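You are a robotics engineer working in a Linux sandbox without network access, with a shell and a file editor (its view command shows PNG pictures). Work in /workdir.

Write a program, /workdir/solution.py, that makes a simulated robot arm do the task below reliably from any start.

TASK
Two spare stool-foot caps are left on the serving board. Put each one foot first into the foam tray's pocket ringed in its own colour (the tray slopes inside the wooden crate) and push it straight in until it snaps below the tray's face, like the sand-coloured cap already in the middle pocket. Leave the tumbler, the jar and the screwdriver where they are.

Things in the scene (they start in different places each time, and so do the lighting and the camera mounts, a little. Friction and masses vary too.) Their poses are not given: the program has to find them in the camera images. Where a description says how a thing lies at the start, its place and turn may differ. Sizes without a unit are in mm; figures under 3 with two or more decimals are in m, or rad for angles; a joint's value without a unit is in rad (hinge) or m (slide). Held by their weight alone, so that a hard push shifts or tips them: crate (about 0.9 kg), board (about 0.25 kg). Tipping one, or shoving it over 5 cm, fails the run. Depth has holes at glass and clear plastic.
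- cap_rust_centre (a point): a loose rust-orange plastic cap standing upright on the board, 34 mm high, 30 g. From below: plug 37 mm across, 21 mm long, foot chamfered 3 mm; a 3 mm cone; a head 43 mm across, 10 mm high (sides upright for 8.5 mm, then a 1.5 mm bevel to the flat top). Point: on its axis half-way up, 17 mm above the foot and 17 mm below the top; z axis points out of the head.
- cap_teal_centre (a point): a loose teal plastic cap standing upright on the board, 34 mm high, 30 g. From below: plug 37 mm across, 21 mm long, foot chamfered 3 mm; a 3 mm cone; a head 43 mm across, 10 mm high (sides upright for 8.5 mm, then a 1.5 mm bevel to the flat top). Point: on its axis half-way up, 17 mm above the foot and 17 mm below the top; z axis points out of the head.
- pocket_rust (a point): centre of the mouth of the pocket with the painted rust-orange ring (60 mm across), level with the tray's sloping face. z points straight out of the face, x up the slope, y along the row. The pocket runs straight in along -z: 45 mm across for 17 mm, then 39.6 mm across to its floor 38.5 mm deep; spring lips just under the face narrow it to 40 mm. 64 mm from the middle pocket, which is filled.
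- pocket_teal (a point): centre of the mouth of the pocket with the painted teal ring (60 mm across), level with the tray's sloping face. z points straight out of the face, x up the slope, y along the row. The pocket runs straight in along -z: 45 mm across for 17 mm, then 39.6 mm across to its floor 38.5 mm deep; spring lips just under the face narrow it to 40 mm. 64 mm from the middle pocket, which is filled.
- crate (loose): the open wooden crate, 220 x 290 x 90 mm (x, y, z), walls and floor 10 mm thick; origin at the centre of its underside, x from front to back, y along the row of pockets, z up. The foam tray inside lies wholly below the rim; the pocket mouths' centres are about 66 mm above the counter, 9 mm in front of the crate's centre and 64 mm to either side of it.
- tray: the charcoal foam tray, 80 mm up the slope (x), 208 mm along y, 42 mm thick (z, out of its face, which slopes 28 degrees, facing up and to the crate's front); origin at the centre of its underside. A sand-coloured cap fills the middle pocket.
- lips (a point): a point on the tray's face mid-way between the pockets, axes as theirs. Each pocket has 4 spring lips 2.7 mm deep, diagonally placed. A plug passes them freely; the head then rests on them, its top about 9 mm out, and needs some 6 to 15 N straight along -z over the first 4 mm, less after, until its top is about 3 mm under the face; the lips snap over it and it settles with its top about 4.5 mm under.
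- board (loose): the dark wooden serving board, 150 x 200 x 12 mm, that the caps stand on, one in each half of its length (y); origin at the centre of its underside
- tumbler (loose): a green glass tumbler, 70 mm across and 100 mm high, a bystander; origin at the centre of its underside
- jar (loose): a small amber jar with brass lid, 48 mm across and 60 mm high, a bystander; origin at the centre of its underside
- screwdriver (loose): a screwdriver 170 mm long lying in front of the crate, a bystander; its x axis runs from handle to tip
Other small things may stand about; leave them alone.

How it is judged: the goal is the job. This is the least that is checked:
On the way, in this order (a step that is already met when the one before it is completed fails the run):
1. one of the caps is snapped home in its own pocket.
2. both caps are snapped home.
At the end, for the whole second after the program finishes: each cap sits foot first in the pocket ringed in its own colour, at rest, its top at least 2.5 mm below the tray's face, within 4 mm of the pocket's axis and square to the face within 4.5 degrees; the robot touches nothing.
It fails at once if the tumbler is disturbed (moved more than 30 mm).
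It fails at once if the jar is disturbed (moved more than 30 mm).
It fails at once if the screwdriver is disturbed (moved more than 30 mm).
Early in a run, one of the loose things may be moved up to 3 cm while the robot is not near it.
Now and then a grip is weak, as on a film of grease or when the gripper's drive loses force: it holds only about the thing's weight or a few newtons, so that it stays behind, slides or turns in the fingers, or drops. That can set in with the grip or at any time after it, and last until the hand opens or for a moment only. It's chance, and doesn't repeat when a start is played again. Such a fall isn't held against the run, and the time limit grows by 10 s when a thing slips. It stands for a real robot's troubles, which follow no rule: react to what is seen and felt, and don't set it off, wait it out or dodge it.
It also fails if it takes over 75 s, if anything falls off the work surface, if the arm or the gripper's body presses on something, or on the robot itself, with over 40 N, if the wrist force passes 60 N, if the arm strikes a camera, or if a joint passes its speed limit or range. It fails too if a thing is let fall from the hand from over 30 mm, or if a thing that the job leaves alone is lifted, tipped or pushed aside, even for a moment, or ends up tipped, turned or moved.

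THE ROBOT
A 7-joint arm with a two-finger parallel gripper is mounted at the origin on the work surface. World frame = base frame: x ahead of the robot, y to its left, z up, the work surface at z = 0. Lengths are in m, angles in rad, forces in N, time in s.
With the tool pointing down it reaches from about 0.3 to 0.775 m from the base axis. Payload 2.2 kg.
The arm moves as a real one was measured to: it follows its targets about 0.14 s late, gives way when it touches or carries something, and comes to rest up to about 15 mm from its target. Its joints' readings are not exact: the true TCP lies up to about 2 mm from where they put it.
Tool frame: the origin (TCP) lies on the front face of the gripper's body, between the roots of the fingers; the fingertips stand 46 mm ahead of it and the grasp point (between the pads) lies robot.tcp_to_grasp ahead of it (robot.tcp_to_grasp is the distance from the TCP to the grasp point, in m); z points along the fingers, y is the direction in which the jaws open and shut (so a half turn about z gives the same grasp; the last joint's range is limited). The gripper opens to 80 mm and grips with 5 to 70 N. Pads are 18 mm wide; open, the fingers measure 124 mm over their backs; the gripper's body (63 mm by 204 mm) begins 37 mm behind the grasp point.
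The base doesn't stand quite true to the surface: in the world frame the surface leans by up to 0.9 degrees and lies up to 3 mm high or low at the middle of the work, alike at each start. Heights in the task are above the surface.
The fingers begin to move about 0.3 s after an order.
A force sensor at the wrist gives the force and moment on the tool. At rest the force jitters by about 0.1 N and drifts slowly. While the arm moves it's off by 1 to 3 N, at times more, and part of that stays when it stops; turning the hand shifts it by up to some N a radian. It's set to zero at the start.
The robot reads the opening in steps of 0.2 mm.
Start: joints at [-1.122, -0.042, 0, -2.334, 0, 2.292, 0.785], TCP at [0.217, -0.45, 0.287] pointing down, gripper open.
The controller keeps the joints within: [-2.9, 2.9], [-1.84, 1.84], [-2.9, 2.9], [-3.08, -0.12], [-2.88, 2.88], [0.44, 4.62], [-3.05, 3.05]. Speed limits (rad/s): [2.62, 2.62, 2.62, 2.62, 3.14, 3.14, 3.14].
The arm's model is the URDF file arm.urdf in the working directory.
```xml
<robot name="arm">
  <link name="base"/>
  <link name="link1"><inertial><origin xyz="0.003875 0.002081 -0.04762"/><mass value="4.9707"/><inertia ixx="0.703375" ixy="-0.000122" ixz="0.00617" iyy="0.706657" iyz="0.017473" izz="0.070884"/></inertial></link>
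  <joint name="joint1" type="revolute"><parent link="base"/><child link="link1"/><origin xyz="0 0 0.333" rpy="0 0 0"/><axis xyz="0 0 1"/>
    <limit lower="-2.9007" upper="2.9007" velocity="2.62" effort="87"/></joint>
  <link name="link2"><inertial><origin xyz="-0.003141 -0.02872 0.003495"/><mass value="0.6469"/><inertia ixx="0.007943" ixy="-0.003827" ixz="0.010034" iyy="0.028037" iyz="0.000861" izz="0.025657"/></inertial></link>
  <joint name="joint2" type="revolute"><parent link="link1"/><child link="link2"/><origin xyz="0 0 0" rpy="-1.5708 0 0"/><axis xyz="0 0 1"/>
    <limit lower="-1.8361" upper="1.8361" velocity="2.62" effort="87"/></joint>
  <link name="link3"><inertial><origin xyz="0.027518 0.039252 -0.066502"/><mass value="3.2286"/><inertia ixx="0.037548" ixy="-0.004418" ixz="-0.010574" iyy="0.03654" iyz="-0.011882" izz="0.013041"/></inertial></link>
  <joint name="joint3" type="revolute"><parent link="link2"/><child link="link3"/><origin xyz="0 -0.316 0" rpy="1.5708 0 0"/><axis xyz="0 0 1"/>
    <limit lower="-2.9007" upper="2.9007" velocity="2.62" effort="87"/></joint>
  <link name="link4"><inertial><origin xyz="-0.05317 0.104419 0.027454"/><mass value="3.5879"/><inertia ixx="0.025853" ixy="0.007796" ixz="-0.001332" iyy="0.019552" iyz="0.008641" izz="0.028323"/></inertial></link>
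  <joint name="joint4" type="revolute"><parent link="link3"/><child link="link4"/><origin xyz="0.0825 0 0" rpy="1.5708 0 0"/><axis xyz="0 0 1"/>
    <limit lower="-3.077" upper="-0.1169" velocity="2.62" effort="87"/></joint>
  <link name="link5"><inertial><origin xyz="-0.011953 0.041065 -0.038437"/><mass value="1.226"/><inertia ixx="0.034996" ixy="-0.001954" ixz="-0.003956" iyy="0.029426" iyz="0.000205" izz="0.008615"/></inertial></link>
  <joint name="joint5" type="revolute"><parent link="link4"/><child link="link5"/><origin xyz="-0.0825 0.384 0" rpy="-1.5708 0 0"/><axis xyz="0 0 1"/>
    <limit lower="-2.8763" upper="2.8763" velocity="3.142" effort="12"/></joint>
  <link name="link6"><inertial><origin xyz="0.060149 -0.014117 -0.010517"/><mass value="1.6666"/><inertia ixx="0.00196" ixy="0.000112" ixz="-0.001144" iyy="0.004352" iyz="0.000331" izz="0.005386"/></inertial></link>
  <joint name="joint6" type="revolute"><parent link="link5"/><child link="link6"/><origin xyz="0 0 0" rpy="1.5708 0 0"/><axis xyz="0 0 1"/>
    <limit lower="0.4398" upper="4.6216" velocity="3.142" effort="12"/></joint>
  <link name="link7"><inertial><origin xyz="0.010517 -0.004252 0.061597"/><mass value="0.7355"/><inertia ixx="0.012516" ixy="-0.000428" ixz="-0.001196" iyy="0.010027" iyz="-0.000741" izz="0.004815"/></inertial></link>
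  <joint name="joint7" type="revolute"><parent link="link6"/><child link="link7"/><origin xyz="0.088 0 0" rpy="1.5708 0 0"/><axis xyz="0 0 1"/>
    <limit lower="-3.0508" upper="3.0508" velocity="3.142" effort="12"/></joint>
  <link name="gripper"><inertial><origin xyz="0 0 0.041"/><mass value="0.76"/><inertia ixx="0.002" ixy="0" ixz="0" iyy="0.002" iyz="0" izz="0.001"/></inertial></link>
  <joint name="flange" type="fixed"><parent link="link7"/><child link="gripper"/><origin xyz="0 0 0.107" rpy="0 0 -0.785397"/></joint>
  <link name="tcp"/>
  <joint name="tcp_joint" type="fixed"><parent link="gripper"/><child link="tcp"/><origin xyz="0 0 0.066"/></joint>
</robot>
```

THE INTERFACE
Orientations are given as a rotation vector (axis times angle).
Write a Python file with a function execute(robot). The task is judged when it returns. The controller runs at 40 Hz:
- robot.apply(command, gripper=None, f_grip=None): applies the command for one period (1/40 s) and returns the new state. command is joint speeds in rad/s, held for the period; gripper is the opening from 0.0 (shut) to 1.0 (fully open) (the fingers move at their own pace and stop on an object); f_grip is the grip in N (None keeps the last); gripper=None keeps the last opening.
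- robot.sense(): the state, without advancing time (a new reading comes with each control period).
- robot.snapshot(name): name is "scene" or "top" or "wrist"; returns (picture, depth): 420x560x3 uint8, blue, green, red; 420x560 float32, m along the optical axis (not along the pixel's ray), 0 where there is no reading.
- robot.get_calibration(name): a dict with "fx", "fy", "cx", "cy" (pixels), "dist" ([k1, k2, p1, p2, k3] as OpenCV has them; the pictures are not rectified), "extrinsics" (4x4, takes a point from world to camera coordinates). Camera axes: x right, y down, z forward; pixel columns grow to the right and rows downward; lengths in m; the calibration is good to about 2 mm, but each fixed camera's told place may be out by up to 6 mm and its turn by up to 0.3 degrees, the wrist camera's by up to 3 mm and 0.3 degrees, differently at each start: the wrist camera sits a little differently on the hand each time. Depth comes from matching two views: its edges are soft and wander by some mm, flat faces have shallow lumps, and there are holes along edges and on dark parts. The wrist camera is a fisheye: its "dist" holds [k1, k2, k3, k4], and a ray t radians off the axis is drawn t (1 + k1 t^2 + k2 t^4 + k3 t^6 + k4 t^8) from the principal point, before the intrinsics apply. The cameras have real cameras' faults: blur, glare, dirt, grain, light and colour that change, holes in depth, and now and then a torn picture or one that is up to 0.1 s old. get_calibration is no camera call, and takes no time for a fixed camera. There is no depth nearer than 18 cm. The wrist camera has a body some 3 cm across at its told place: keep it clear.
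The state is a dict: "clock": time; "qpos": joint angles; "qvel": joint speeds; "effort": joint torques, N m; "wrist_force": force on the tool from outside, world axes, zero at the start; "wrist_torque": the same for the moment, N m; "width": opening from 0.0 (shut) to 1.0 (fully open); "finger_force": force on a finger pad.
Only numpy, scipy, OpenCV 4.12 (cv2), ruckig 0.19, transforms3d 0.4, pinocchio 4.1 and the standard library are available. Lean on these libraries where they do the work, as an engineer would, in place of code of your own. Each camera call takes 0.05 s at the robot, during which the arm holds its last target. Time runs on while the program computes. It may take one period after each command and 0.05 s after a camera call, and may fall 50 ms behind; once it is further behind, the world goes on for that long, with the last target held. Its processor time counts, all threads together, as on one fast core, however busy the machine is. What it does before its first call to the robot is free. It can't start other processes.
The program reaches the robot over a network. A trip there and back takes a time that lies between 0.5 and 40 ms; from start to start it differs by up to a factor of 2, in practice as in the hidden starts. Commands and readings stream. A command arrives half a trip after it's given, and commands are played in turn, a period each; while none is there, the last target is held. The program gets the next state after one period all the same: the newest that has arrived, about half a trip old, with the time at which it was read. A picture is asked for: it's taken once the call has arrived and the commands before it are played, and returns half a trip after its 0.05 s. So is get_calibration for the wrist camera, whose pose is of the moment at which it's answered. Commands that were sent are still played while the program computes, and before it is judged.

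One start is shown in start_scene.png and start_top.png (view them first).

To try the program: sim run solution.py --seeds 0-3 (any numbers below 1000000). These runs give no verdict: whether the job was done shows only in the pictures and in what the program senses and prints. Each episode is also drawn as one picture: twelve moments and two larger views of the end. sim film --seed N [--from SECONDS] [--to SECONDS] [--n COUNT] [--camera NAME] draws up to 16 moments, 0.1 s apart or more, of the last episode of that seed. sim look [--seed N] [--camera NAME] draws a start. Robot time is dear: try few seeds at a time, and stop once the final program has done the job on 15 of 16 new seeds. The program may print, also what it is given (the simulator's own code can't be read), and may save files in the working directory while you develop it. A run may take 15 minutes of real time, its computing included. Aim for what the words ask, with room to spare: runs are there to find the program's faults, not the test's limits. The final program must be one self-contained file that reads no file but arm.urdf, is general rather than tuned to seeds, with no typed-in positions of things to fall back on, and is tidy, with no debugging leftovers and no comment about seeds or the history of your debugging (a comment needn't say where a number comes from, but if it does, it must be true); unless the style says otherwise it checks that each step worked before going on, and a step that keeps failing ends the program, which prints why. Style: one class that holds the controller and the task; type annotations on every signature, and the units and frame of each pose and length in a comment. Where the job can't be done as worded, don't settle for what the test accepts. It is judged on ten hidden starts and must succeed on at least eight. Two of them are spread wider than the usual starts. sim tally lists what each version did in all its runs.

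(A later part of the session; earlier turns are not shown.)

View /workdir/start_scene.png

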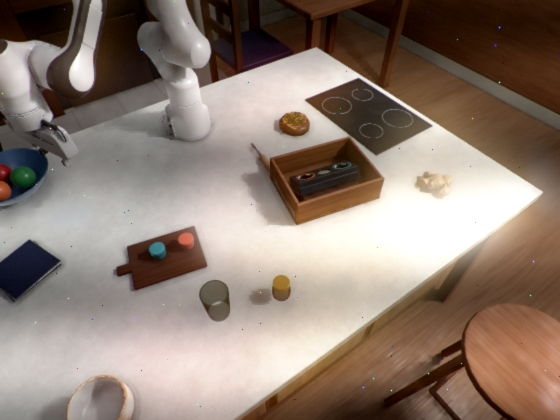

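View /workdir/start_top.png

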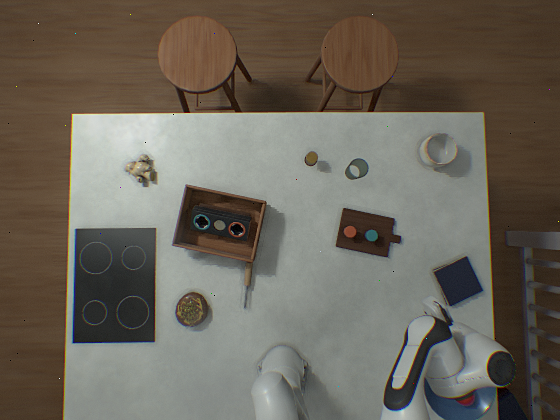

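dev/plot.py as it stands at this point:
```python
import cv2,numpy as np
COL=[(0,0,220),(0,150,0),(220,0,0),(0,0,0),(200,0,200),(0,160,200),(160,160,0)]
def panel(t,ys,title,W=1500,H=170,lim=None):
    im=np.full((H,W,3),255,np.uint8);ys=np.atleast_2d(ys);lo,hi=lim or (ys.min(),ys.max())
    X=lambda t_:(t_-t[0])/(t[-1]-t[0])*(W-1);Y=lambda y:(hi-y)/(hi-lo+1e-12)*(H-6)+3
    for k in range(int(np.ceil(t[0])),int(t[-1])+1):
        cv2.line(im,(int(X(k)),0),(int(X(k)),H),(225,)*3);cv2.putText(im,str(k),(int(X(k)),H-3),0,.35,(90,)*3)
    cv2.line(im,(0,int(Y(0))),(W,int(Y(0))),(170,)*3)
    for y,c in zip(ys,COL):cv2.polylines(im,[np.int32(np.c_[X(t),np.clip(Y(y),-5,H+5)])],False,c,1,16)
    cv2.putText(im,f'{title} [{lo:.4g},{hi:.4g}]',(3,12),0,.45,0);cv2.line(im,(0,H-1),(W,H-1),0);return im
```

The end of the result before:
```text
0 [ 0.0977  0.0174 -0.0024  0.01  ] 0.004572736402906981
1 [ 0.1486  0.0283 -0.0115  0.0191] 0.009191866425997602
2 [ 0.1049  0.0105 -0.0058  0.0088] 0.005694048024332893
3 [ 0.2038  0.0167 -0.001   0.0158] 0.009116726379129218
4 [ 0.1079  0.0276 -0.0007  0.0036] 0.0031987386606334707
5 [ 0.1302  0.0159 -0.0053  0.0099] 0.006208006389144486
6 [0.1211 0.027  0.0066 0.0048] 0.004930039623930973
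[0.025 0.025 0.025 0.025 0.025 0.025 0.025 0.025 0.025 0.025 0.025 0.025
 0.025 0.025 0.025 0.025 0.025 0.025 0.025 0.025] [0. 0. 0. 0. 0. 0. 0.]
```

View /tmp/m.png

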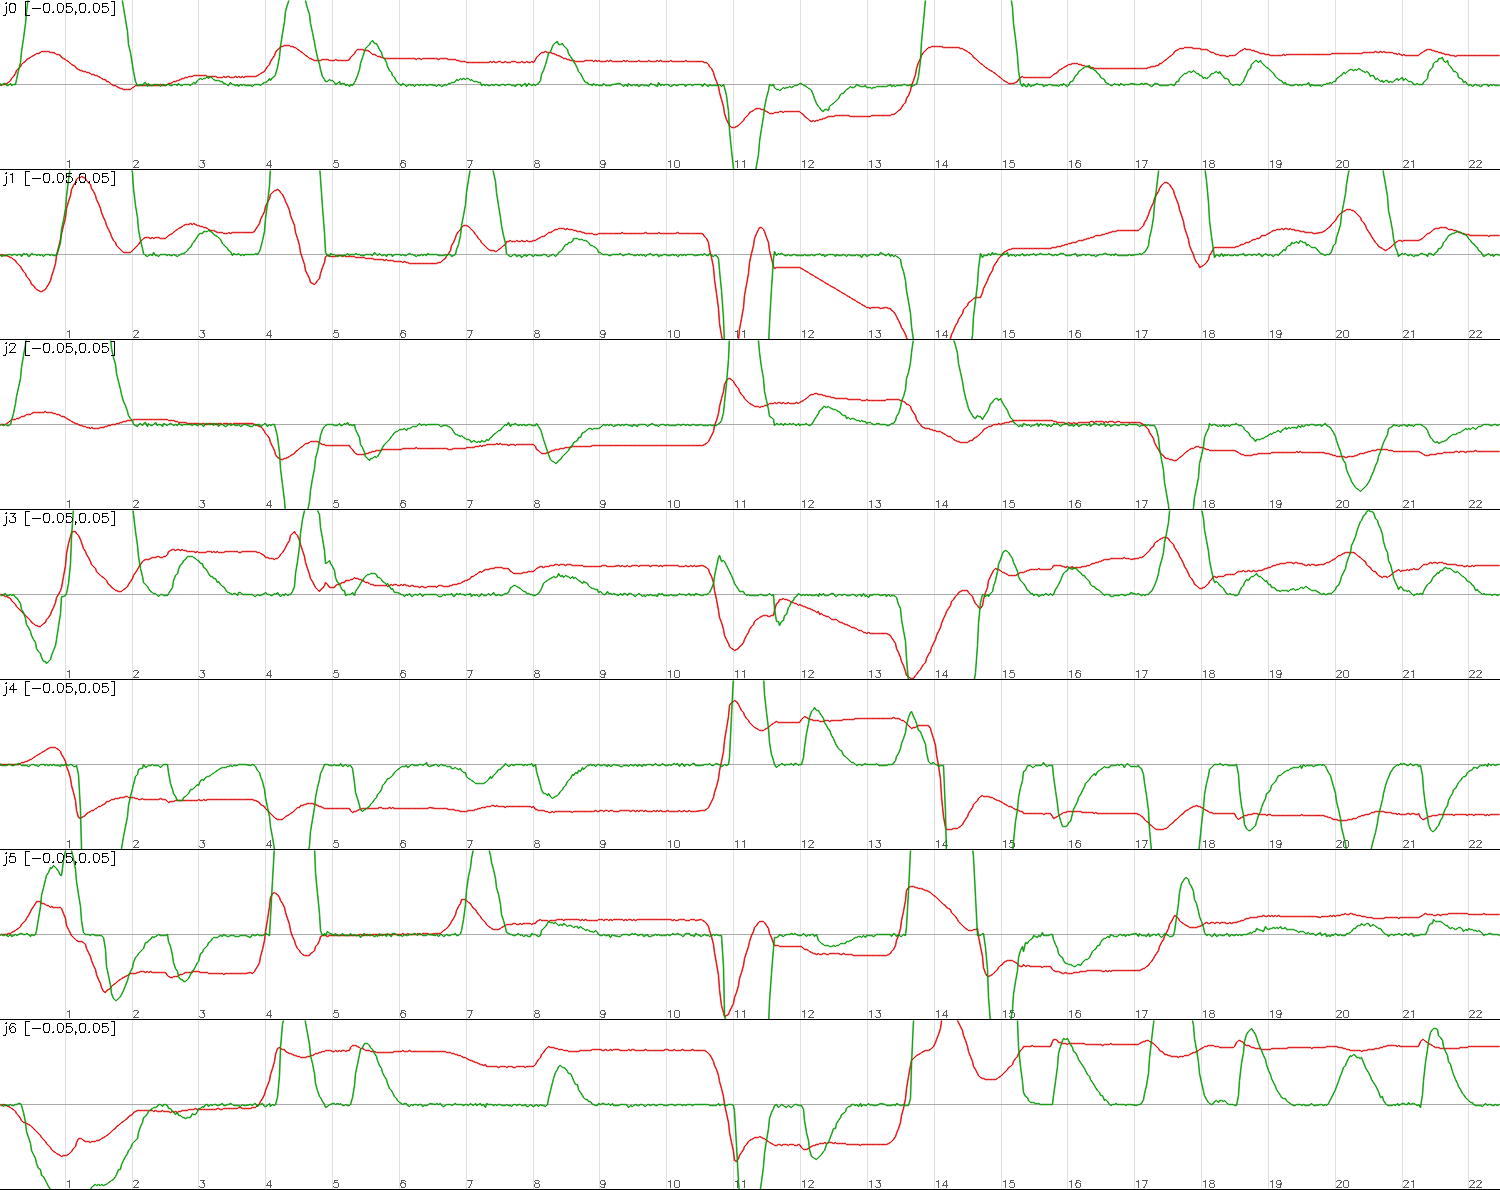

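```bash
cd /workdir; cat > dev/d.py <<'E'
import pickle,numpy as np,cv2,pinocchio as pin
from plot import panel
np.set_printoptions(precision=3,suppress=True,linewidth=150)
l,s=pickle.load(open('data/explore.pkl','rb'))
qc=np.array([a for a,b in l]);q=np.array([b['qpos'] for a,b in l]);v=np.array([b['qvel'] for a,b in l]);t=np.array([b['clock'] for a,b in l]);ef=np.array([b['effort'] for a,b in l]);F=np.array([b['wrist_force'] for a,b in l])
m=pin.buildModelFromUrdf('arm.urdf');da=m.createData();fid=m.getFrameId('tcp')
a=np.gradient(v,.025,axis=0)
g=np.array([pin.computeGeneralizedGravity(m,da,x).copy() for x in q]);dyn=np.array([pin.rnea(m,da,*x).copy() for x in zip(q,v,a)])-g
J=np.array([pin.computeFrameJacobian(m,da,x,fid,pin.LOCAL_WORLD_ALIGNED).copy() for x in q])
fid2=m.getFrameId('gripper')
J2=np.array([pin.computeFrameJacobian(m,da,x,fid2,pin.LOCAL_WORLD_ALIGNED).copy() for x in q])
for JJ in (J,J2):
 for lag in (0,1,1.5,2,3):
  qq=np.array([np.interp(np.arange(len(t))-lag,np.arange(len(t)),qc[:,j]) for j in range(7)]).T
  e=qq-q;A=[];b=[]
  for i in range(len(t)):
    L=JJ[i][:3].T@JJ[i][:3];R=JJ[i][3:].T@JJ[i][3:]
    for j in range(7):
        if abs(v[i,j])>.012:
            I=np.eye(7)[j];A.append(np.r_[(L@e[i])[j],(R@e[i])[j],-(L@v[i])[j],-(R@v[i])[j],I*e[i,j],-I*v[i,j],-I*np.sign(v[i,j]),-I,-I*a[i,j],-dyn[i,j]])
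  A=np.array(A)
  # fix Kq
  Kq=np.array([40,30,50,25,35,25,10.]);b=-A[:,4:11]@Kq;B=np.delete(A,range(4,11),1);k=np.linalg.lstsq(B,b,rcond=None)[0]
  print(lag,(B@k-b).std(),k[:4],'\n  D',k[4:11],'f',k[11:18],'\n  c',k[18:25],'arm',k[25:32],k[32])
cv2.imwrite('/tmp/m.png',np.vstack([panel(t,(ef-g).T,'eff'),panel(t,F.T,'F',H=300)]))
E
python3 dev/d.py
```

View /tmp/m.png

```text
0 0.10597987000765254 [136.953   6.78   10.514   1.034] 
  D [6.185 5.825 6.914 5.78  3.728 2.882 1.207] f [0.676 1.007 0.703 0.615 1.039 0.454 0.324] 
  c [ 0.022 -0.693  0.01   0.216  0.016 -0.009  0.078] arm [0.56  0.609 0.338 0.398 0.109 0.169 0.057] 0.33916185803537047
1 0.10744735250573478 [136.894   7.004   7.353   0.886] 
  D [5.185 5.578 5.795 5.224 2.872 2.322 0.966] f [0.67  0.915 0.69  0.624 1.038 0.448 0.326] 
  c [ 0.025 -0.667 -0.006  0.205  0.015 -0.013  0.076] arm [0.433 0.521 0.183 0.264 0.026 0.102 0.027] 0.27174000541630183
1.5 0.11139497255734497 [128.794   6.904   5.049   0.785] 
  D [4.695 5.389 5.236 4.911 2.436 2.045 0.843] f [0.661 0.863 0.682 0.618 1.035 0.443 0.325] 
  c [ 0.025 -0.636 -0.018  0.186  0.013 -0.02   0.074] arm [ 0.384  0.476  0.118  0.203 -0.007  0.076  0.014] 0.2283683015668414
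2 0.11690489058238909 [115.481   6.712   2.529   0.679] 
  D [4.223 5.173 4.686 4.587 2.    1.777 0.72 ] f [0.65  0.805 0.676 0.605 1.03  0.437 0.323] 
  c [ 0.024 -0.594 -0.032  0.159  0.011 -0.03   0.073] arm [ 0.338  0.43   0.054  0.144 -0.041  0.052  0.002] 0.17925409873519557
3 0.12775729333079203 [85.473  6.296 -1.778  0.48 ] 
  D [3.3   4.607 3.551 3.906 1.114 1.231 0.471] f [0.625 0.707 0.667 0.572 1.02  0.424 0.318] 
  c [ 0.022 -0.508 -0.057  0.105  0.006 -0.051  0.072] arm [ 0.262  0.326 -0.055  0.048 -0.09   0.014 -0.017] 0.10817317287571236
0 0.08933434352580208 [228.528  11.349  22.07    1.631] 
  D [6.149 5.944 6.781 5.813 3.736 2.923 1.224] f [0.81  1.298 0.715 0.637 1.06  0.468 0.38 ] 
  c [ 0.005 -0.949  0.084  0.337  0.018  0.012  0.066] arm [0.484 0.573 0.334 0.354 0.121 0.156 0.065] 0.5942027578425189
1 0.0868383478337445 [260.41   12.58   20.046   1.484] 
  D [5.015 5.916 5.596 5.305 2.869 2.328 0.986] f [0.831 1.24  0.695 0.678 1.069 0.469 0.394] 
  c [ 0.013 -0.991  0.081  0.368  0.02   0.023  0.061] arm [0.328 0.5   0.171 0.205 0.036 0.08  0.033] 0.545728117142425
1.5 0.09432091593965561 [250.311  12.241  16.106   1.29 ] 
  D [4.488 5.802 5.049 4.992 2.435 2.042 0.863] f [0.816 1.163 0.682 0.677 1.064 0.463 0.39 ] 
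  c [ 0.017 -0.948  0.063  0.341  0.018  0.016  0.06 ] arm [0.282 0.467 0.106 0.139 0.003 0.056 0.018] 0.46749436524809496
2 0.10530430582962533 [222.008  11.336  10.965   1.058] 
  D [4.014 5.612 4.539 4.65  2.007 1.77  0.738] f [0.785 1.056 0.671 0.659 1.055 0.453 0.379] 
  c [ 0.019 -0.863  0.035  0.287  0.014 -0.001  0.061] arm [ 0.25   0.433  0.045  0.08  -0.03   0.037  0.004] 0.36142444469651913
3 0.1244493038788617 [150.838   9.207   1.811   0.645] 
  D [3.165 4.969 3.501 3.92  1.141 1.231 0.483] f [0.709 0.856 0.658 0.604 1.032 0.435 0.353] 
  c [ 0.02  -0.673 -0.02   0.171  0.004 -0.038  0.064] arm [ 0.211  0.335 -0.058 -0.004 -0.078  0.01  -0.017] 0.19222630215981507
```

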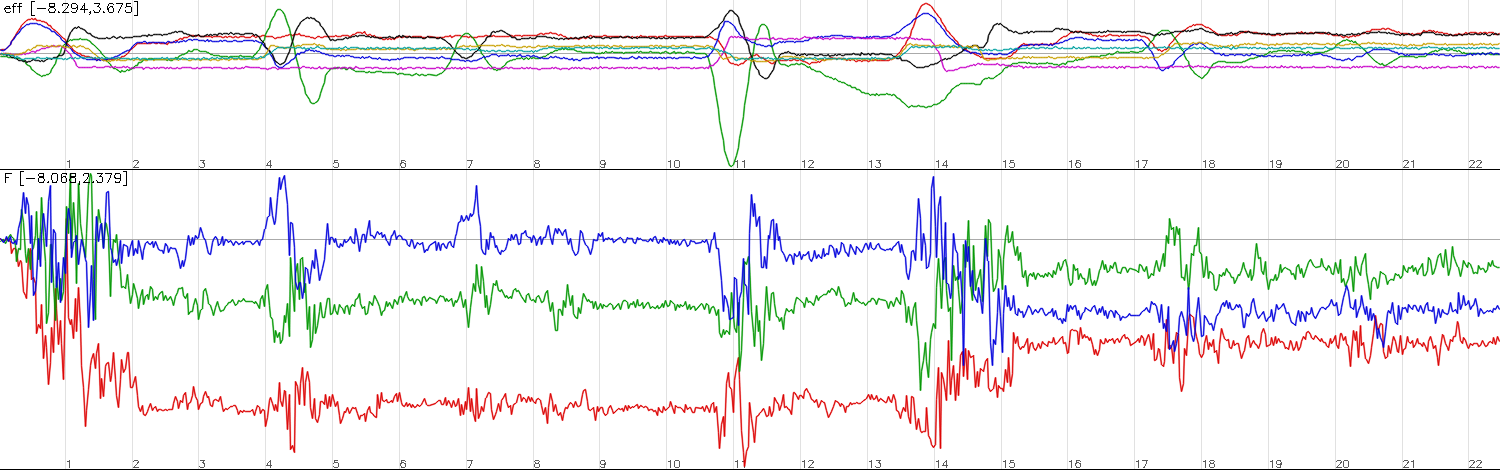

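```bash
cd /workdir; sed -n '1,/^J2=/p' dev/d.py > dev/e.py; cat >> dev/e.py <<'E'
tau=ef-g
for JJ in (J,J2):
 for lag in (0,.5,1,1.5,2):
  qq=np.array([np.interp(np.arange(len(t))-lag,np.arange(len(t)),qc[:,j]) for j in range(7)]).T
  e=qq-q;A=[];b=[]
  for i in range(len(t)):
    L=JJ[i][:3].T@JJ[i][:3];R=JJ[i][3:].T@JJ[i][3:]
    for j in range(7):
            I=np.eye(7)[j];A.append(np.r_[(L@e[i])[j],(R@e[i])[j],-(L@v[i])[j],-(R@v[i])[j],I*e[i,j],-I*v[i,j],I]);b.append(tau[i,j])
  A=np.array(A);k=np.linalg.lstsq(A,b,rcond=None)[0]
  print(lag,(A@k-b).std(),k[:4],'K',k[4:11],'\n   D',k[11:18],'c',k[18:])
P=[]
for j in range(7):
    mk=abs(v[:,j])>.01;y=(tau-dyn)[:,j]
    A=np.c_[np.sign(v[mk,j]),np.ones(mk.sum()),v[mk,j],a[mk,j]];k=np.linalg.lstsq(A,y[mk],rcond=None)[0];print(j,k,(A@k-y[mk]).std())
    P.append(panel(t,[y-k[3]*a[:,j],v[:,j]*20],f'j{j}',lim=(-4,4)))
cv2.imwrite('/tmp/m.png',np.vstack(P))
E
python3 dev/e.py
```

View /tmp/m.png

```text
0 0.14058721705464117 [282.295   8.075  29.354   1.404] K [47.27  40.821 48.365 19.749 34.252 25.156 12.127] 
   D [7.376 7.514 6.843 4.792 3.746 2.727 1.436] c [ 0.434 -0.335  0.347  0.175 -0.036  0.003 -0.109]
0.5 0.13015986897925 [312.131   8.112  29.452   1.305] K [47.065 42.042 49.112 19.949 34.473 26.306 12.254] 
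   D [6.709 7.648 6.262 4.831 3.359 2.57  1.305] c [ 0.425 -0.288  0.335  0.117 -0.033 -0.013 -0.111]
1 0.13267509432961005 [344.577   8.134  29.172   1.203] K [46.56  43.23  49.692 19.873 34.54  27.272 12.312] 
   D [5.993 7.785 5.594 4.815 2.947 2.353 1.163] c [ 0.418 -0.238  0.322  0.057 -0.032 -0.03  -0.111]
1.5 0.1481083258213779 [373.557   8.156  27.791   1.1  ] K [45.922 44.406 50.032 19.56  34.487 27.919 12.303] 
   D [5.263 7.848 4.864 4.707 2.511 2.063 1.011] c [ 0.413 -0.193  0.309  0.006 -0.032 -0.046 -0.11 ]
2 0.17597012269104334 [402.205   8.205  25.739   1.   ] K [45.077 45.56  50.169 18.97  34.327 28.326 12.237] 
   D [4.52  7.894 4.071 4.541 2.065 1.725 0.854] c [ 0.411 -0.149  0.297 -0.041 -0.034 -0.063 -0.109]
0 0.10509013201317734 [320.536  13.584  34.604   2.147] K [41.259 32.321 49.555 24.949 34.372 23.638 10.117] 
   D [6.673 6.277 7.038 5.773 3.727 2.638 1.218] c [ 0.408 -0.302  0.297  0.158 -0.009  0.036 -0.084]
0.5 0.0761652251238898 [359.519  14.369  35.357   2.071] K [40.251 32.241 50.549 25.7   34.517 24.634  9.972] 
   D [5.952 6.332 6.443 5.87  3.324 2.494 1.086] c [ 0.394 -0.245  0.278  0.088 -0.006  0.02  -0.082]
1 0.0614851109629204 [403.19   15.21   35.755   1.982] K [38.815 31.986 51.408 26.192 34.483 25.434  9.733] 
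   D [5.171 6.408 5.74  5.904 2.896 2.292 0.948] c [ 0.38  -0.181  0.256  0.014 -0.005  0.002 -0.078]
1.5 0.07576456313830744 [443.414  15.969  34.79    1.86 ] K [37.277 31.872 52.002 26.332 34.33  25.931  9.455] 
   D [4.396 6.473 4.956 5.812 2.446 2.02  0.81 ] c [ 0.37  -0.124  0.235 -0.051 -0.006 -0.015 -0.074]
2 0.11206440724563071 [484.566  16.764  33.003   1.724] K [35.473 31.762 52.39  26.133 34.053 26.186  9.119] 
   D [3.611 6.568 4.081 5.641 1.989 1.703 0.674] c [ 0.361 -0.064  0.213 -0.114 -0.009 -0.033 -0.069]
0 [ 0.952  0.384 -0.985  0.065] 0.20026633186955453
1 [ 1.568 -1.505 -0.093  0.265] 0.12150915734519552
2 [ 0.73   0.406 -1.487  0.04 ] 0.1851779607421363
3 [ 0.797  0.598 -0.111  0.184] 0.14914017776503954
4 [ 1.08   0.036 -0.081  0.033] 0.04357051949641339
5 [ 0.485  0.089 -0.033  0.049] 0.07183600681705339
6 [ 0.384  0.007 -0.019  0.037] 0.03513503396228416
```

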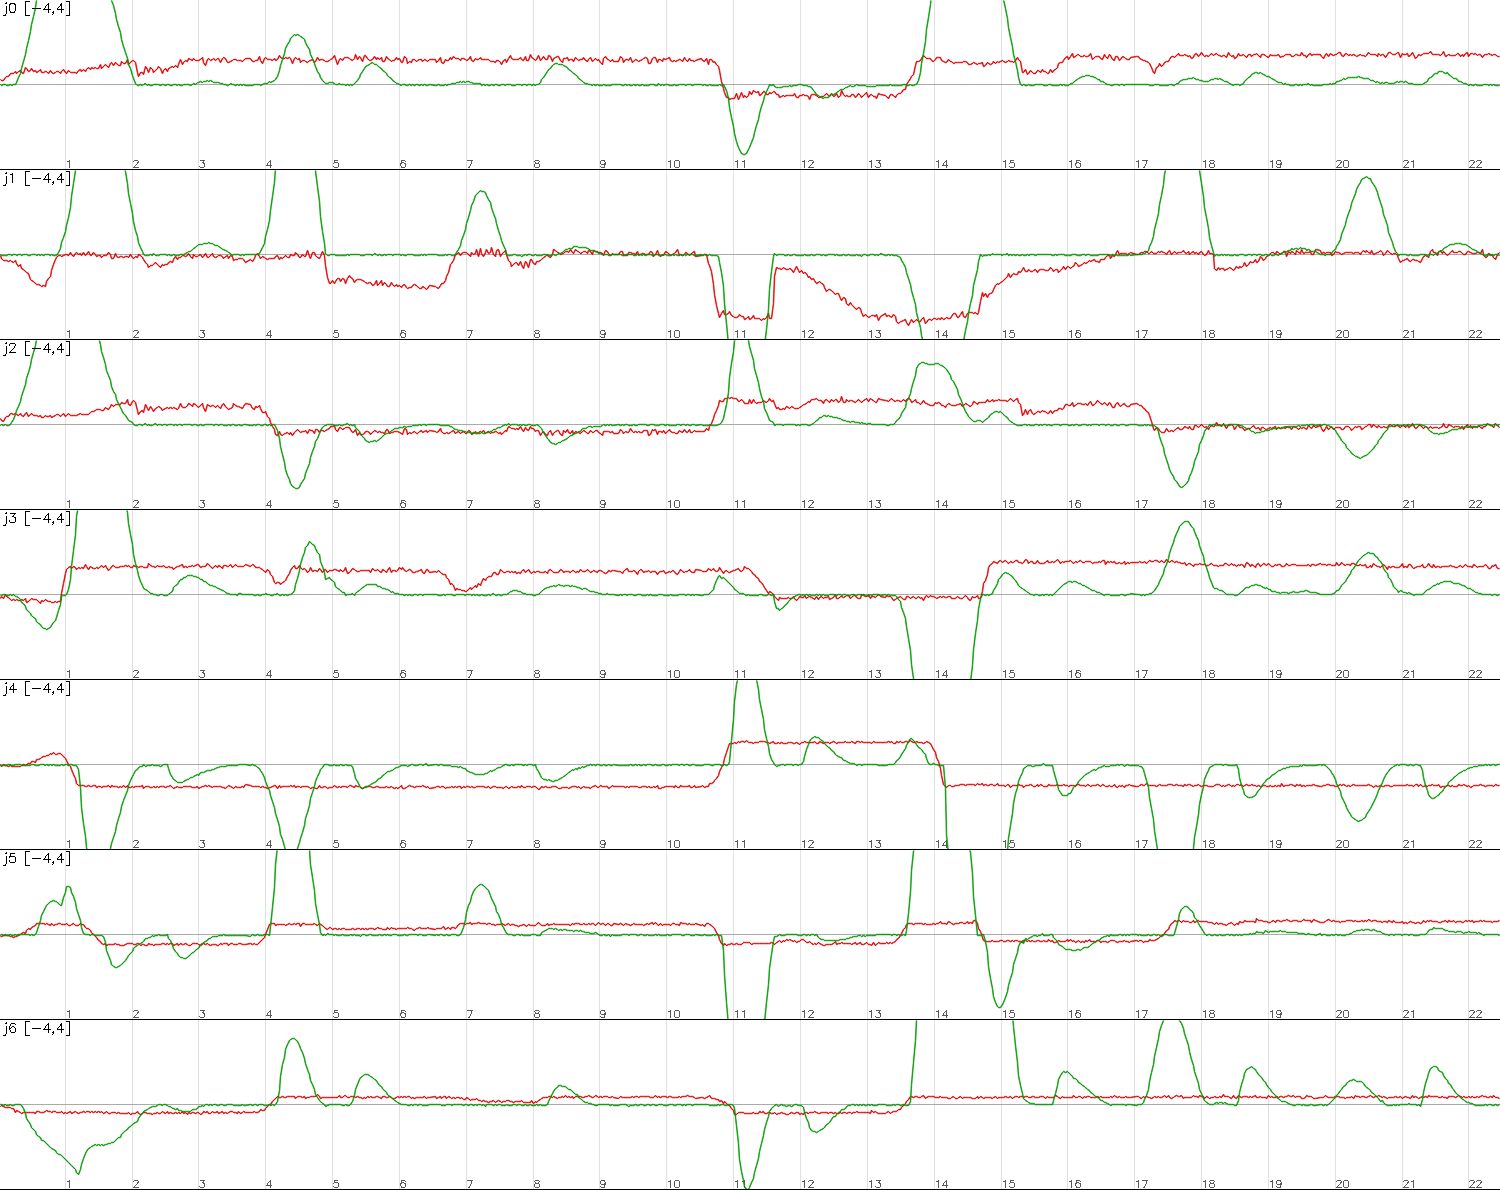

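```bash
cd /workdir; cat > dev/f.py <<'E'
import pickle,numpy as np,cv2
l,s=pickle.load(open('data/explore.pkl','rb'))
rows=[]
for i,(x,y) in ((1,(190,200)),(5,(130,165)),(6,(100,175)),(7,(80,175))):
    im=s[i][1][0][y:y+190,x:x+290];f=cv2.GaussianBlur(im.astype(np.float32),(0,0),.7);B,G,R=cv2.split(f)
    g=lambda a:cv2.applyColorMap(np.uint8(np.clip(a,0,255)),cv2.COLORMAP_TURBO)
    rows.append(np.hstack([im,g((R-2*G+B)/(R+40)*500),g((np.minimum(G,B)-R)/(G+40)*500)]))
cv2.imwrite('/tmp/m.png',cv2.resize(np.vstack(rows),None,fx=2,fy=2,interpolation=cv2.INTER_CUBIC))
cv2.imwrite('/tmp/n.png',cv2.resize(s[6][1][0][170:360,90:350],None,fx=5,fy=5,interpolation=cv2.INTER_CUBIC))
E
python3 dev/f.py
```

View /tmp/m.png

View /tmp/n.png

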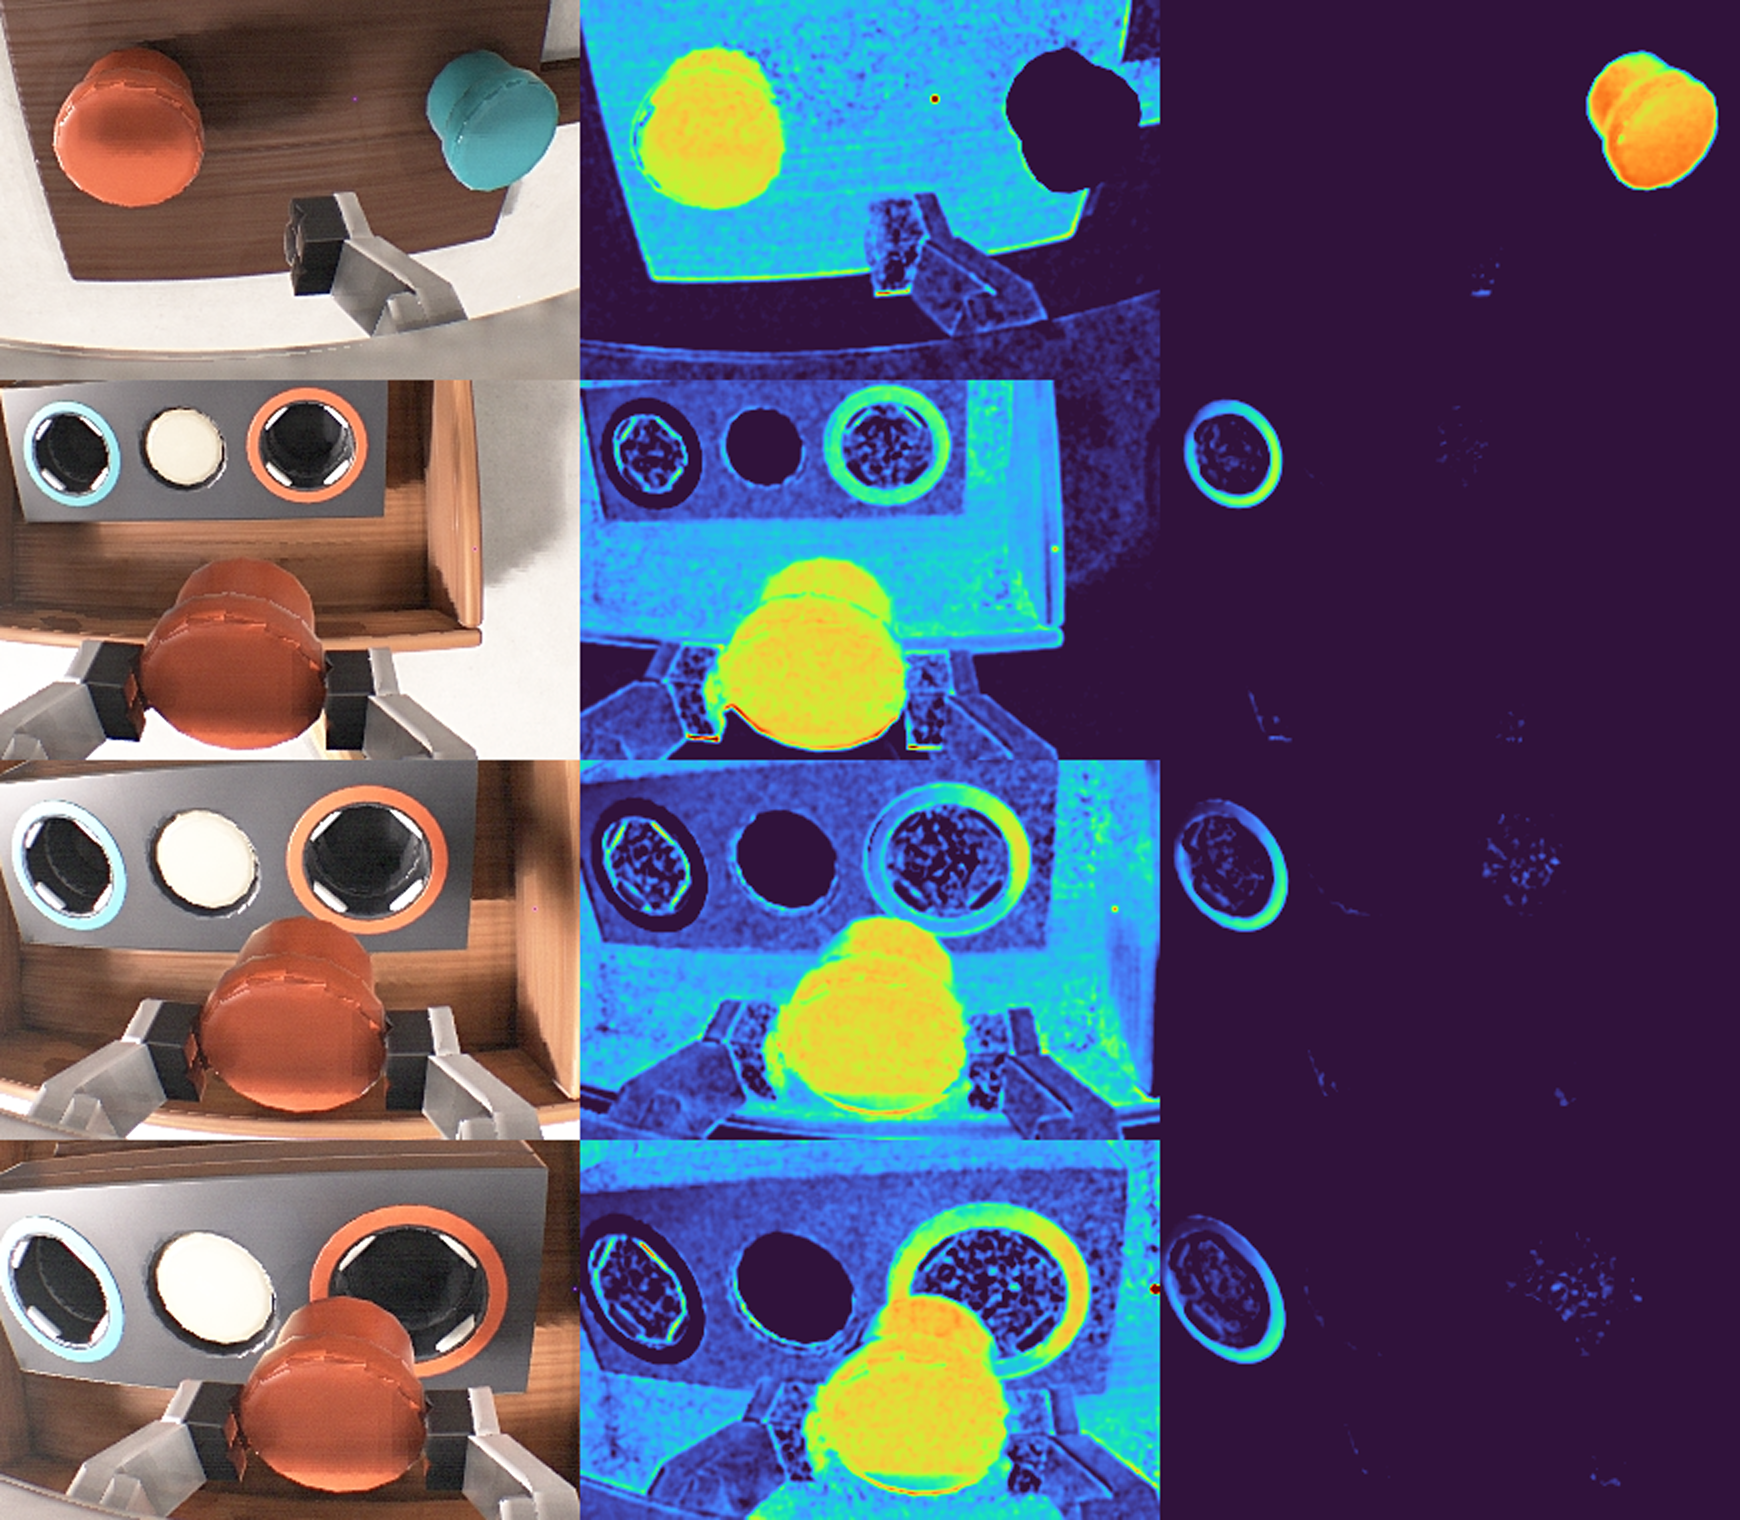

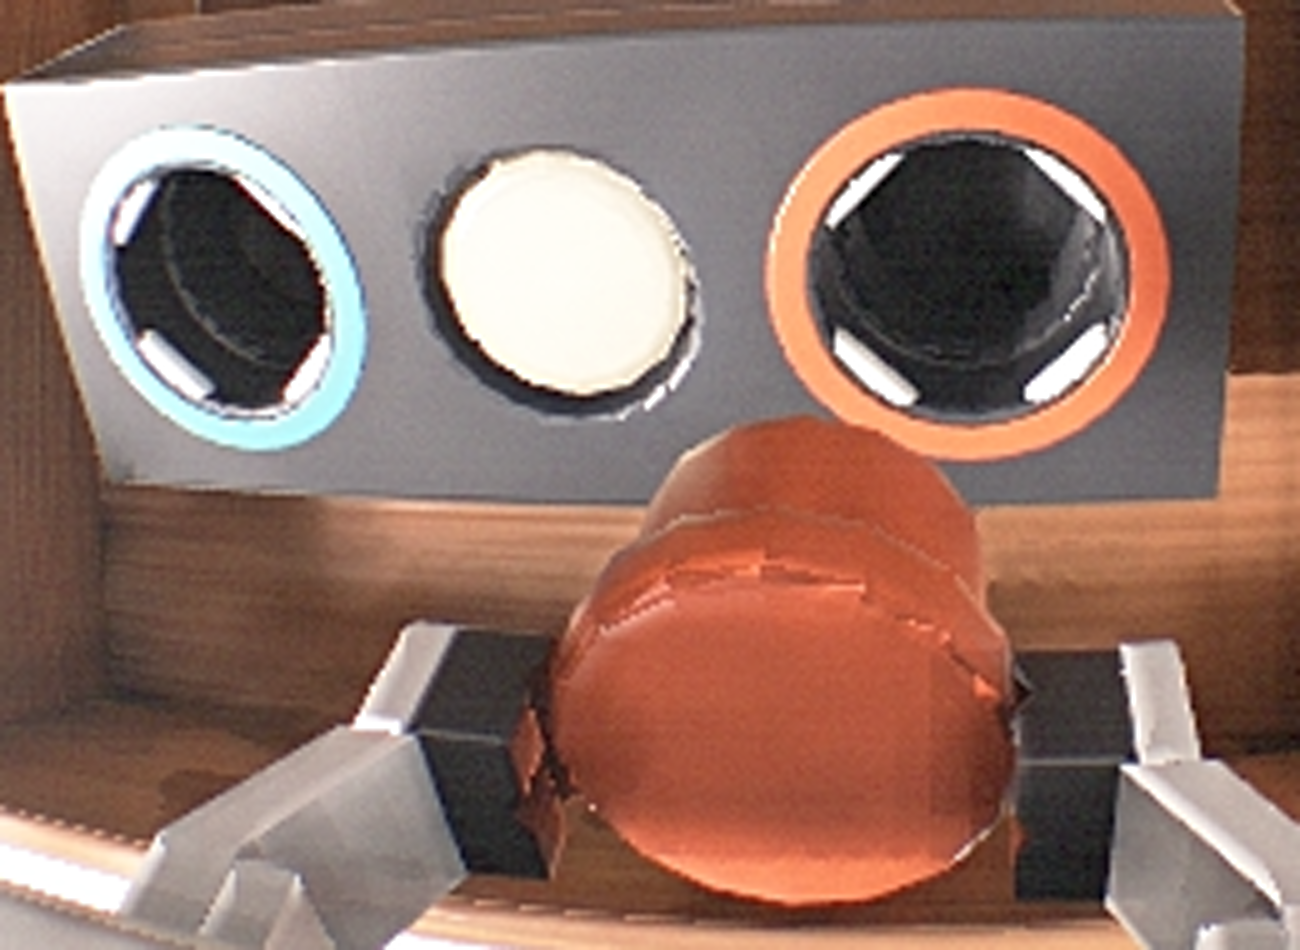

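```bash
cd /workdir; cat > dev/fake.py <<'E'
"""Offline arm model from the identified parameters."""
import numpy as np,pinocchio as pin
KQ=np.array([40,30,50,25,35,25,10.]);DQ=np.array([4,6,5,5,3,2,1.]);KX=np.array([400.]*3+[15]*3);DX=np.array([37.]*3+[2]*3)
FR=np.array([.85,1.4,.72,.72,1.07,.47,.39])
class Fake:
    tcp_to_grasp=.0374
    def __init__(s,delay=1,fs=1.,q=None):
        s.m=pin.buildModelFromUrdf('arm.urdf');s.d=s.m.createData();s.f=s.m.getFrameId('gripper')
        s.q=np.array([-1.122,-.042,0,-2.334,0,2.292,.785]) if q is None else q.copy();s.v=np.zeros(7);s.t=s.q.copy();s.queue=[np.zeros(7)]*delay;s.fr=FR*fs;s.clock=0;s.lam=np.zeros(7);s.vmax=0
    def sense(s):return dict(clock=s.clock,qpos=s.q.copy(),qvel=s.v+np.random.randn(7)*.001,wrist_force=np.zeros(3),width=1.,finger_force=0.)
    def apply(s,c,gripper=None,f_grip=None):
        s.queue.append(np.array(c));s.t=s.t+s.queue.pop(0)*.025;h=.005
        M=pin.crba(s.m,s.d,s.q)+np.diag([.15,.25,.1,.18,.04,.04,.04]);J=pin.computeFrameJacobian(s.m,s.d,s.q,s.f,pin.LOCAL_WORLD_ALIGNED)
        K=np.diag(KQ)+J.T@(KX[:,None]*J);D=np.diag(DQ)+J.T@(DX[:,None]*J);W=np.linalg.inv(M+h*D)*h
        for _ in range(5):
            v=s.v+W@(K@(s.t-s.q)-D@s.v-np.array([0,-1.2,.1,.5,0,.05,.06])+s.lam)
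            for it in range(6):
                for j in range(7):
                    n=min(max(s.lam[j]-v[j]/W[j,j],-s.fr[j]),s.fr[j]);v=v+W[:,j]*(n-s.lam[j]);s.lam[j]=n
            s.v=v;s.q=s.q+h*v
        s.vmax=max(s.vmax,(abs(s.v)/s.m.velocityLimit).max());s.clock+=.025;return s.sense()
E
cat > dev/tune.py <<'E'
import numpy as np,pinocchio as pin,itertools,sys
from fake import *
from scipy.spatial.transform import Rotation as Rot
from multiprocessing import Pool
np.set_printoptions(precision=2,suppress=True,linewidth=170);DT=.025
def run(kp,kd,ki,e0,ff,delay,fs):
    r=Fake(delay,fs);m=r.m;da=m.createData();fid=m.getFrameId('tcp')
    def fk(q):
        pin.framesForwardKinematics(m,da,q);return da.oMf[fid].homogeneous.copy()
    def ik(T,q):
        q=q.copy()
        for _ in range(2):
            C=fk(q);e=np.r_[T[:3,3]-C[:3,3],pin.log3(T[:3,:3]@C[:3,:3].T)];J=pin.computeFrameJacobian(m,da,q,fid,pin.LOCAL_WORLD_ALIGNED);q+=J.T@np.linalg.solve(J@J.T+1e-5*np.eye(6),e)
        return q
    S=dict(s=r.sense(),t=r.q.copy(),I=np.zeros(7));H=[(r.q.copy(),np.zeros(7))]*4;tip=np.array([0,0,.06,1])
    def step(q):
        v=(q-H[-1][0])/DT;a=(v-H[-1][1])/DT;e=H[-2][0]-S['s']['qpos'];ev=H[-2][1]-S['s']['qvel'];H.append((q,v))
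        J=pin.computeFrameJacobian(m,da,q,r.f,pin.LOCAL_WORLD_ALIGNED);K=np.diag(KQ)+J.T@(KX[:,None]*J);D=np.diag(DQ)+J.T@(DX[:,None]*J)
        if abs(v).max()<.3:S['I']+=ki*DT*K@e
        tau=pin.crba(m,da,q)@a+D@(v+kd*ev)+kp*K@e+S['I']+ff*FR*np.tanh(v/.01+e/e0)
        c=np.clip((q+np.linalg.solve(K,tau)-S['t'])/DT,-2,2);S['t']+=c*DT;S['s']=r.apply(c)
    def pose(p,yaw=0,tilt=0):
        T=np.eye(4);T[:3,3]=p;T[:3,:3]=Rot.from_euler('ZYX',[yaw,-tilt,np.pi]).as_matrix();return T
    out=[]
    def go(T,t):
        A=fk(H[-1][0]);w=pin.log3(T[:3,:3]@A[:3,:3].T);n=int(t/DT);lat=0;d=T[:3,3]-A[:3,3];d/=np.linalg.norm(d)
        for i in range(1,n+1):
            s=i/n;s=s**3*(10-15*s+6*s*s);X=np.eye(4);X[:3,:3]=pin.exp3(w*s)@A[:3,:3];X[:3,3]=A[:3,3]+s*(T[:3,3]-A[:3,3]);step(ik(X,H[-1][0]))
            e=((X-fk(r.q))@tip)[:3];lat=max(lat,np.linalg.norm(e-d*(e@d)))
        E=[]
        for i in range(32):step(H[-1][0]);E.append(np.linalg.norm((T-fk(r.q))@tip))
        out.append([lat*(t<1.7),E[6],E[14],max(E[20:])])
    c=np.array([.55,-.2,.047]);go(pose(c+[-.02,0,.2]),1.7);go(pose(c+[0,0,.075]),.9);go(pose(c+[0.002,0,.038]),.7);go(pose(c+[0,0,.2]),.9)
    n=-pose(c,-.35,.49)[:3,2];p=np.array([.588,.189,.065]);go(pose(p+n*.15,-.35,.49),1.8);go(pose(p+n*.09,-.35,.49),.7);p+=[.002,-.002,0];go(pose(p+n*.09,-.35,.49),.3);go(pose(p+n*.05,-.35,.49),1.5)
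    return np.array(out).max(0)*1e3
def f(p):return p,np.array([run(*p,d,fs) for d,fs in((0,1),(1,.75),(1,1.3),(2,1))])
with Pool(4) as P:
    R=P.map(f,list(itertools.product((.3,1),(0,.5,1),(2,4),(.002,.005),(.85,))))
for p,r in R:print(p,r.mean(0),r.max(0))
E
time OMP_NUM_THREADS=1 python3 dev/tune.py
```

```text
(0.3, 0, 2, 0.002, 0.85) [3.55 2.15 1.52 1.48] [5.59 2.79 1.76 1.74]
(0.3, 0, 2, 0.005, 0.85) [4.06 2.31 1.89 1.76] [5.93 2.53 2.06 2.06]
(0.3, 0, 4, 0.002, 0.85) [3.81 2.82 1.75 1.34] [5.35 3.68 2.25 1.6 ]
(0.3, 0, 4, 0.005, 0.85) [4.53 2.85 2.   1.67] [6.27 3.52 2.36 1.86]
(0.3, 0.5, 2, 0.002, 0.85) [3.42 1.8  1.61 1.52] [5.18 2.02 1.75 1.69]
(0.3, 0.5, 2, 0.005, 0.85) [3.55 2.12 1.9  1.75] [5.34 2.5  2.19 2.11]
(0.3, 0.5, 4, 0.002, 0.85) [3.85 2.29 1.67 1.18] [5.12 2.81 2.42 1.52]
(0.3, 0.5, 4, 0.005, 0.85) [4.27 2.69 2.1  1.74] [5.46 3.72 2.55 2.09]
(0.3, 1, 2, 0.002, 0.85) [3.12 1.74 1.53 1.4 ] [4.7  2.28 1.93 1.74]
(0.3, 1, 2, 0.005, 0.85) [3.23 2.26 1.93 1.8 ] [4.75 2.65 2.34 2.23]
(0.3, 1, 4, 0.002, 0.85) [3.52 1.96 1.88 1.5 ] [4.74 2.9  2.59 2.02]
(0.3, 1, 4, 0.005, 0.85) [3.91 2.62 2.19 1.7 ] [4.87 3.65 2.98 2.09]
(1, 0, 2, 0.002, 0.85) [2.57 1.66 1.18 1.11] [3.68 2.15 1.4  1.37]
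(1, 0, 2, 0.005, 0.85) [2.73 1.71 1.47 1.37] [3.7  2.03 1.8  1.77]
(1, 0, 4, 0.002, 0.85) [2.63 1.94 1.27 1.05] [3.39 2.43 1.49 1.37]
(1, 0, 4, 0.005, 0.85) [2.92 1.96 1.76 1.35] [3.62 2.4  2.08 1.4 ]
(1, 0.5, 2, 0.002, 0.85) [2.39 1.4  1.23 1.16] [3.55 1.52 1.38 1.33]
(1, 0.5, 2, 0.005, 0.85) [2.47 1.52 1.43 1.38] [3.64 1.68 1.66 1.56]
(1, 0.5, 4, 0.002, 0.85) [2.63 1.62 1.12 0.95] [3.73 1.84 1.66 1.19]
(1, 0.5, 4, 0.005, 0.85) [2.71 1.75 1.33 1.16] [4.07 2.37 1.99 1.51]
(1, 1, 2, 0.002, 0.85) [2.23 1.31 1.16 1.1 ] [3.31 1.52 1.34 1.25]
(1, 1, 2, 0.005, 0.85) [2.24 1.53 1.46 1.37] [3.38 1.76 1.69 1.55]
(1, 1, 4, 0.002, 0.85) [2.5  1.42 1.2  1.04] [3.42 1.8  1.69 1.41]
(1, 1, 4, 0.005, 0.85) [2.49 1.65 1.48 1.29] [3.6  2.31 2.09 1.75]

real	0m13.219s
user	0m45.957s
sys	0m0.172s
```

```bash
cd /workdir; sed -i 's/product((.3,1),(0,.5,1),(2,4),(.002,.005),(.85,))/product((1,1.5,2.2),(.7,1.2),(2,4),(.0005,.001),(.7,.9))/' dev/tune.py; OMP_NUM_THREADS=1 python3 dev/tune.py
```

```text
(1, 0.7, 2, 0.0005, 0.7) [2.58 1.11 1.06 0.98] [4.4  1.61 1.41 1.28]
(1, 0.7, 2, 0.0005, 0.9) [1.92 1.   0.79 0.75] [3.19 1.31 0.85 0.78]
(1, 0.7, 2, 0.001, 0.7) [2.65 1.25 1.2  1.13] [4.4  1.68 1.5  1.37]
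(1, 0.7, 2, 0.001, 0.9) [1.91 1.17 0.97 0.9 ] [3.01 1.41 1.22 1.09]
(1, 0.7, 4, 0.0005, 0.7) [2.68 1.26 0.89 0.85] [4.59 1.59 1.1  1.15]
(1, 0.7, 4, 0.0005, 0.9) [2.2  1.15 0.66 0.62] [3.39 1.39 0.91 0.92]
(1, 0.7, 4, 0.001, 0.7) [2.76 1.41 1.07 1.02] [4.51 2.17 1.57 1.54]
(1, 0.7, 4, 0.001, 0.9) [2.06 1.35 0.88 0.78] [3.16 1.71 1.16 1.02]
(1, 1.2, 2, 0.0005, 0.7) [2.43 0.99 0.94 0.89] [4.12 1.43 1.3  1.18]
(1, 1.2, 2, 0.0005, 0.9) [1.77 0.79 0.78 0.75] [2.87 0.93 0.93 0.93]
(1, 1.2, 2, 0.001, 0.7) [2.47 1.26 1.18 1.13] [4.16 1.64 1.54 1.37]
(1, 1.2, 2, 0.001, 0.9) [1.92 1.04 0.96 0.89] [2.88 1.3  1.1  1.11]
(1, 1.2, 4, 0.0005, 0.7) [2.53 1.08 0.94 0.85] [4.25 1.59 1.23 1.1 ]
(1, 1.2, 4, 0.0005, 0.9) [1.93 0.92 0.73 0.7 ] [3.08 1.1  0.98 0.78]
(1, 1.2, 4, 0.001, 0.7) [2.55 1.31 1.06 0.98] [4.2  2.14 1.52 1.48]
(1, 1.2, 4, 0.001, 0.9) [2.11 1.08 0.91 0.81] [3.06 1.14 1.06 0.95]
(1.5, 0.7, 2, 0.0005, 0.7) [2.23 0.97 0.91 0.85] [3.67 1.46 1.41 1.32]
(1.5, 0.7, 2, 0.0005, 0.9) [1.63 0.8  0.63 0.65] [2.61 1.17 0.68 0.71]
(1.5, 0.7, 2, 0.001, 0.7) [2.28 1.06 1.05 1.02] [3.69 1.52 1.44 1.35]
(1.5, 0.7, 2, 0.001, 0.9) [1.64 0.95 0.8  0.76] [2.57 1.16 0.97 0.93]
(1.5, 0.7, 4, 0.0005, 0.7) [2.26 1.04 0.77 0.71] [3.75 1.56 1.12 1.01]
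(1.5, 0.7, 4, 0.0005, 0.9) [1.78 0.98 0.59 0.51] [2.66 1.51 0.71 0.63]
(1.5, 0.7, 4, 0.001, 0.7) [2.33 1.13 0.85 0.79] [3.74 1.64 1.3  1.21]
(1.5, 0.7, 4, 0.001, 0.9) [1.78 1.06 0.77 0.69] [2.67 1.3  0.99 0.96]
(1.5, 1.2, 2, 0.0005, 0.7) [2.04 0.76 0.75 0.75] [3.41 1.09 1.07 1.06]
(1.5, 1.2, 2, 0.0005, 0.9) [2.09 1.27 1.26 1.32] [3.69 3.11 3.13 3.4 ]
(1.5, 1.2, 2, 0.001, 0.7) [2.1  0.99 0.96 0.94] [3.46 1.25 1.21 1.16]
(1.5, 1.2, 2, 0.001, 0.9) [1.54 0.87 0.8  0.8 ] [2.38 1.04 0.87 0.88]
(1.5, 1.2, 4, 0.0005, 0.7) [2.16 0.9  0.78 0.67] [3.68 1.23 1.05 0.84]
(1.5, 1.2, 4, 0.0005, 0.9) [2.09 1.14 1.13 1.3 ] [3.2  2.61 2.56 3.4 ]
(1.5, 1.2, 4, 0.001, 0.7) [2.26 0.97 0.85 0.76] [3.54 1.51 1.18 1.13]
(1.5, 1.2, 4, 0.001, 0.9) [2.18 1.19 1.22 1.41] [3.58 2.03 2.4  3.41]
(2.2, 0.7, 2, 0.0005, 0.7) [1.96 0.81 0.8  0.78] [3.13 1.48 1.47 1.43]
(2.2, 0.7, 2, 0.0005, 0.9) [1.41 0.69 0.67 0.61] [2.21 0.8  0.79 0.76]
(2.2, 0.7, 2, 0.001, 0.7) [1.98 0.88 0.88 0.87] [3.12 1.47 1.45 1.41]
(2.2, 0.7, 2, 0.001, 0.9) [1.42 0.76 0.66 0.66] [2.17 1.01 0.75 0.76]
(2.2, 0.7, 4, 0.0005, 0.7) [2.01 0.81 0.71 0.62] [3.23 1.45 1.35 1.05]
(2.2, 0.7, 4, 0.0005, 0.9) [1.49 0.68 0.58 0.49] [2.28 0.85 0.74 0.67]
(2.2, 0.7, 4, 0.001, 0.7) [2.04 0.82 0.75 0.67] [3.22 1.45 1.36 1.12]
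(2.2, 0.7, 4, 0.001, 0.9) [1.54 0.84 0.65 0.6 ] [2.24 1.13 0.7  0.68]
(2.2, 1.2, 2, 0.0005, 0.7) [2.68 1.51 1.58 1.55] [5.51 4.14 4.34 4.35]
(2.2, 1.2, 2, 0.0005, 0.9) [2.56 1.47 1.46 1.62] [5.39 3.94 3.9  4.45]
(2.2, 1.2, 2, 0.001, 0.7) [2.66 1.56 1.59 1.73] [5.37 3.81 3.99 4.58]
(2.2, 1.2, 2, 0.001, 0.9) [2.34 1.57 1.46 1.68] [5.48 4.14 3.93 4.78]
(2.2, 1.2, 4, 0.0005, 0.7) [2.88 1.44 1.43 1.62] [5.92 3.5  3.69 4.54]
(2.2, 1.2, 4, 0.0005, 0.9) [2.47 1.48 1.57 1.73] [5.23 3.71 4.13 4.67]
(2.2, 1.2, 4, 0.001, 0.7) [2.74 1.6  1.53 1.65] [5.3  4.04 3.95 4.52]
(2.2, 1.2, 4, 0.001, 0.9) [2.46 1.48 1.5  1.67] [5.42 3.83 4.04 4.62]
```

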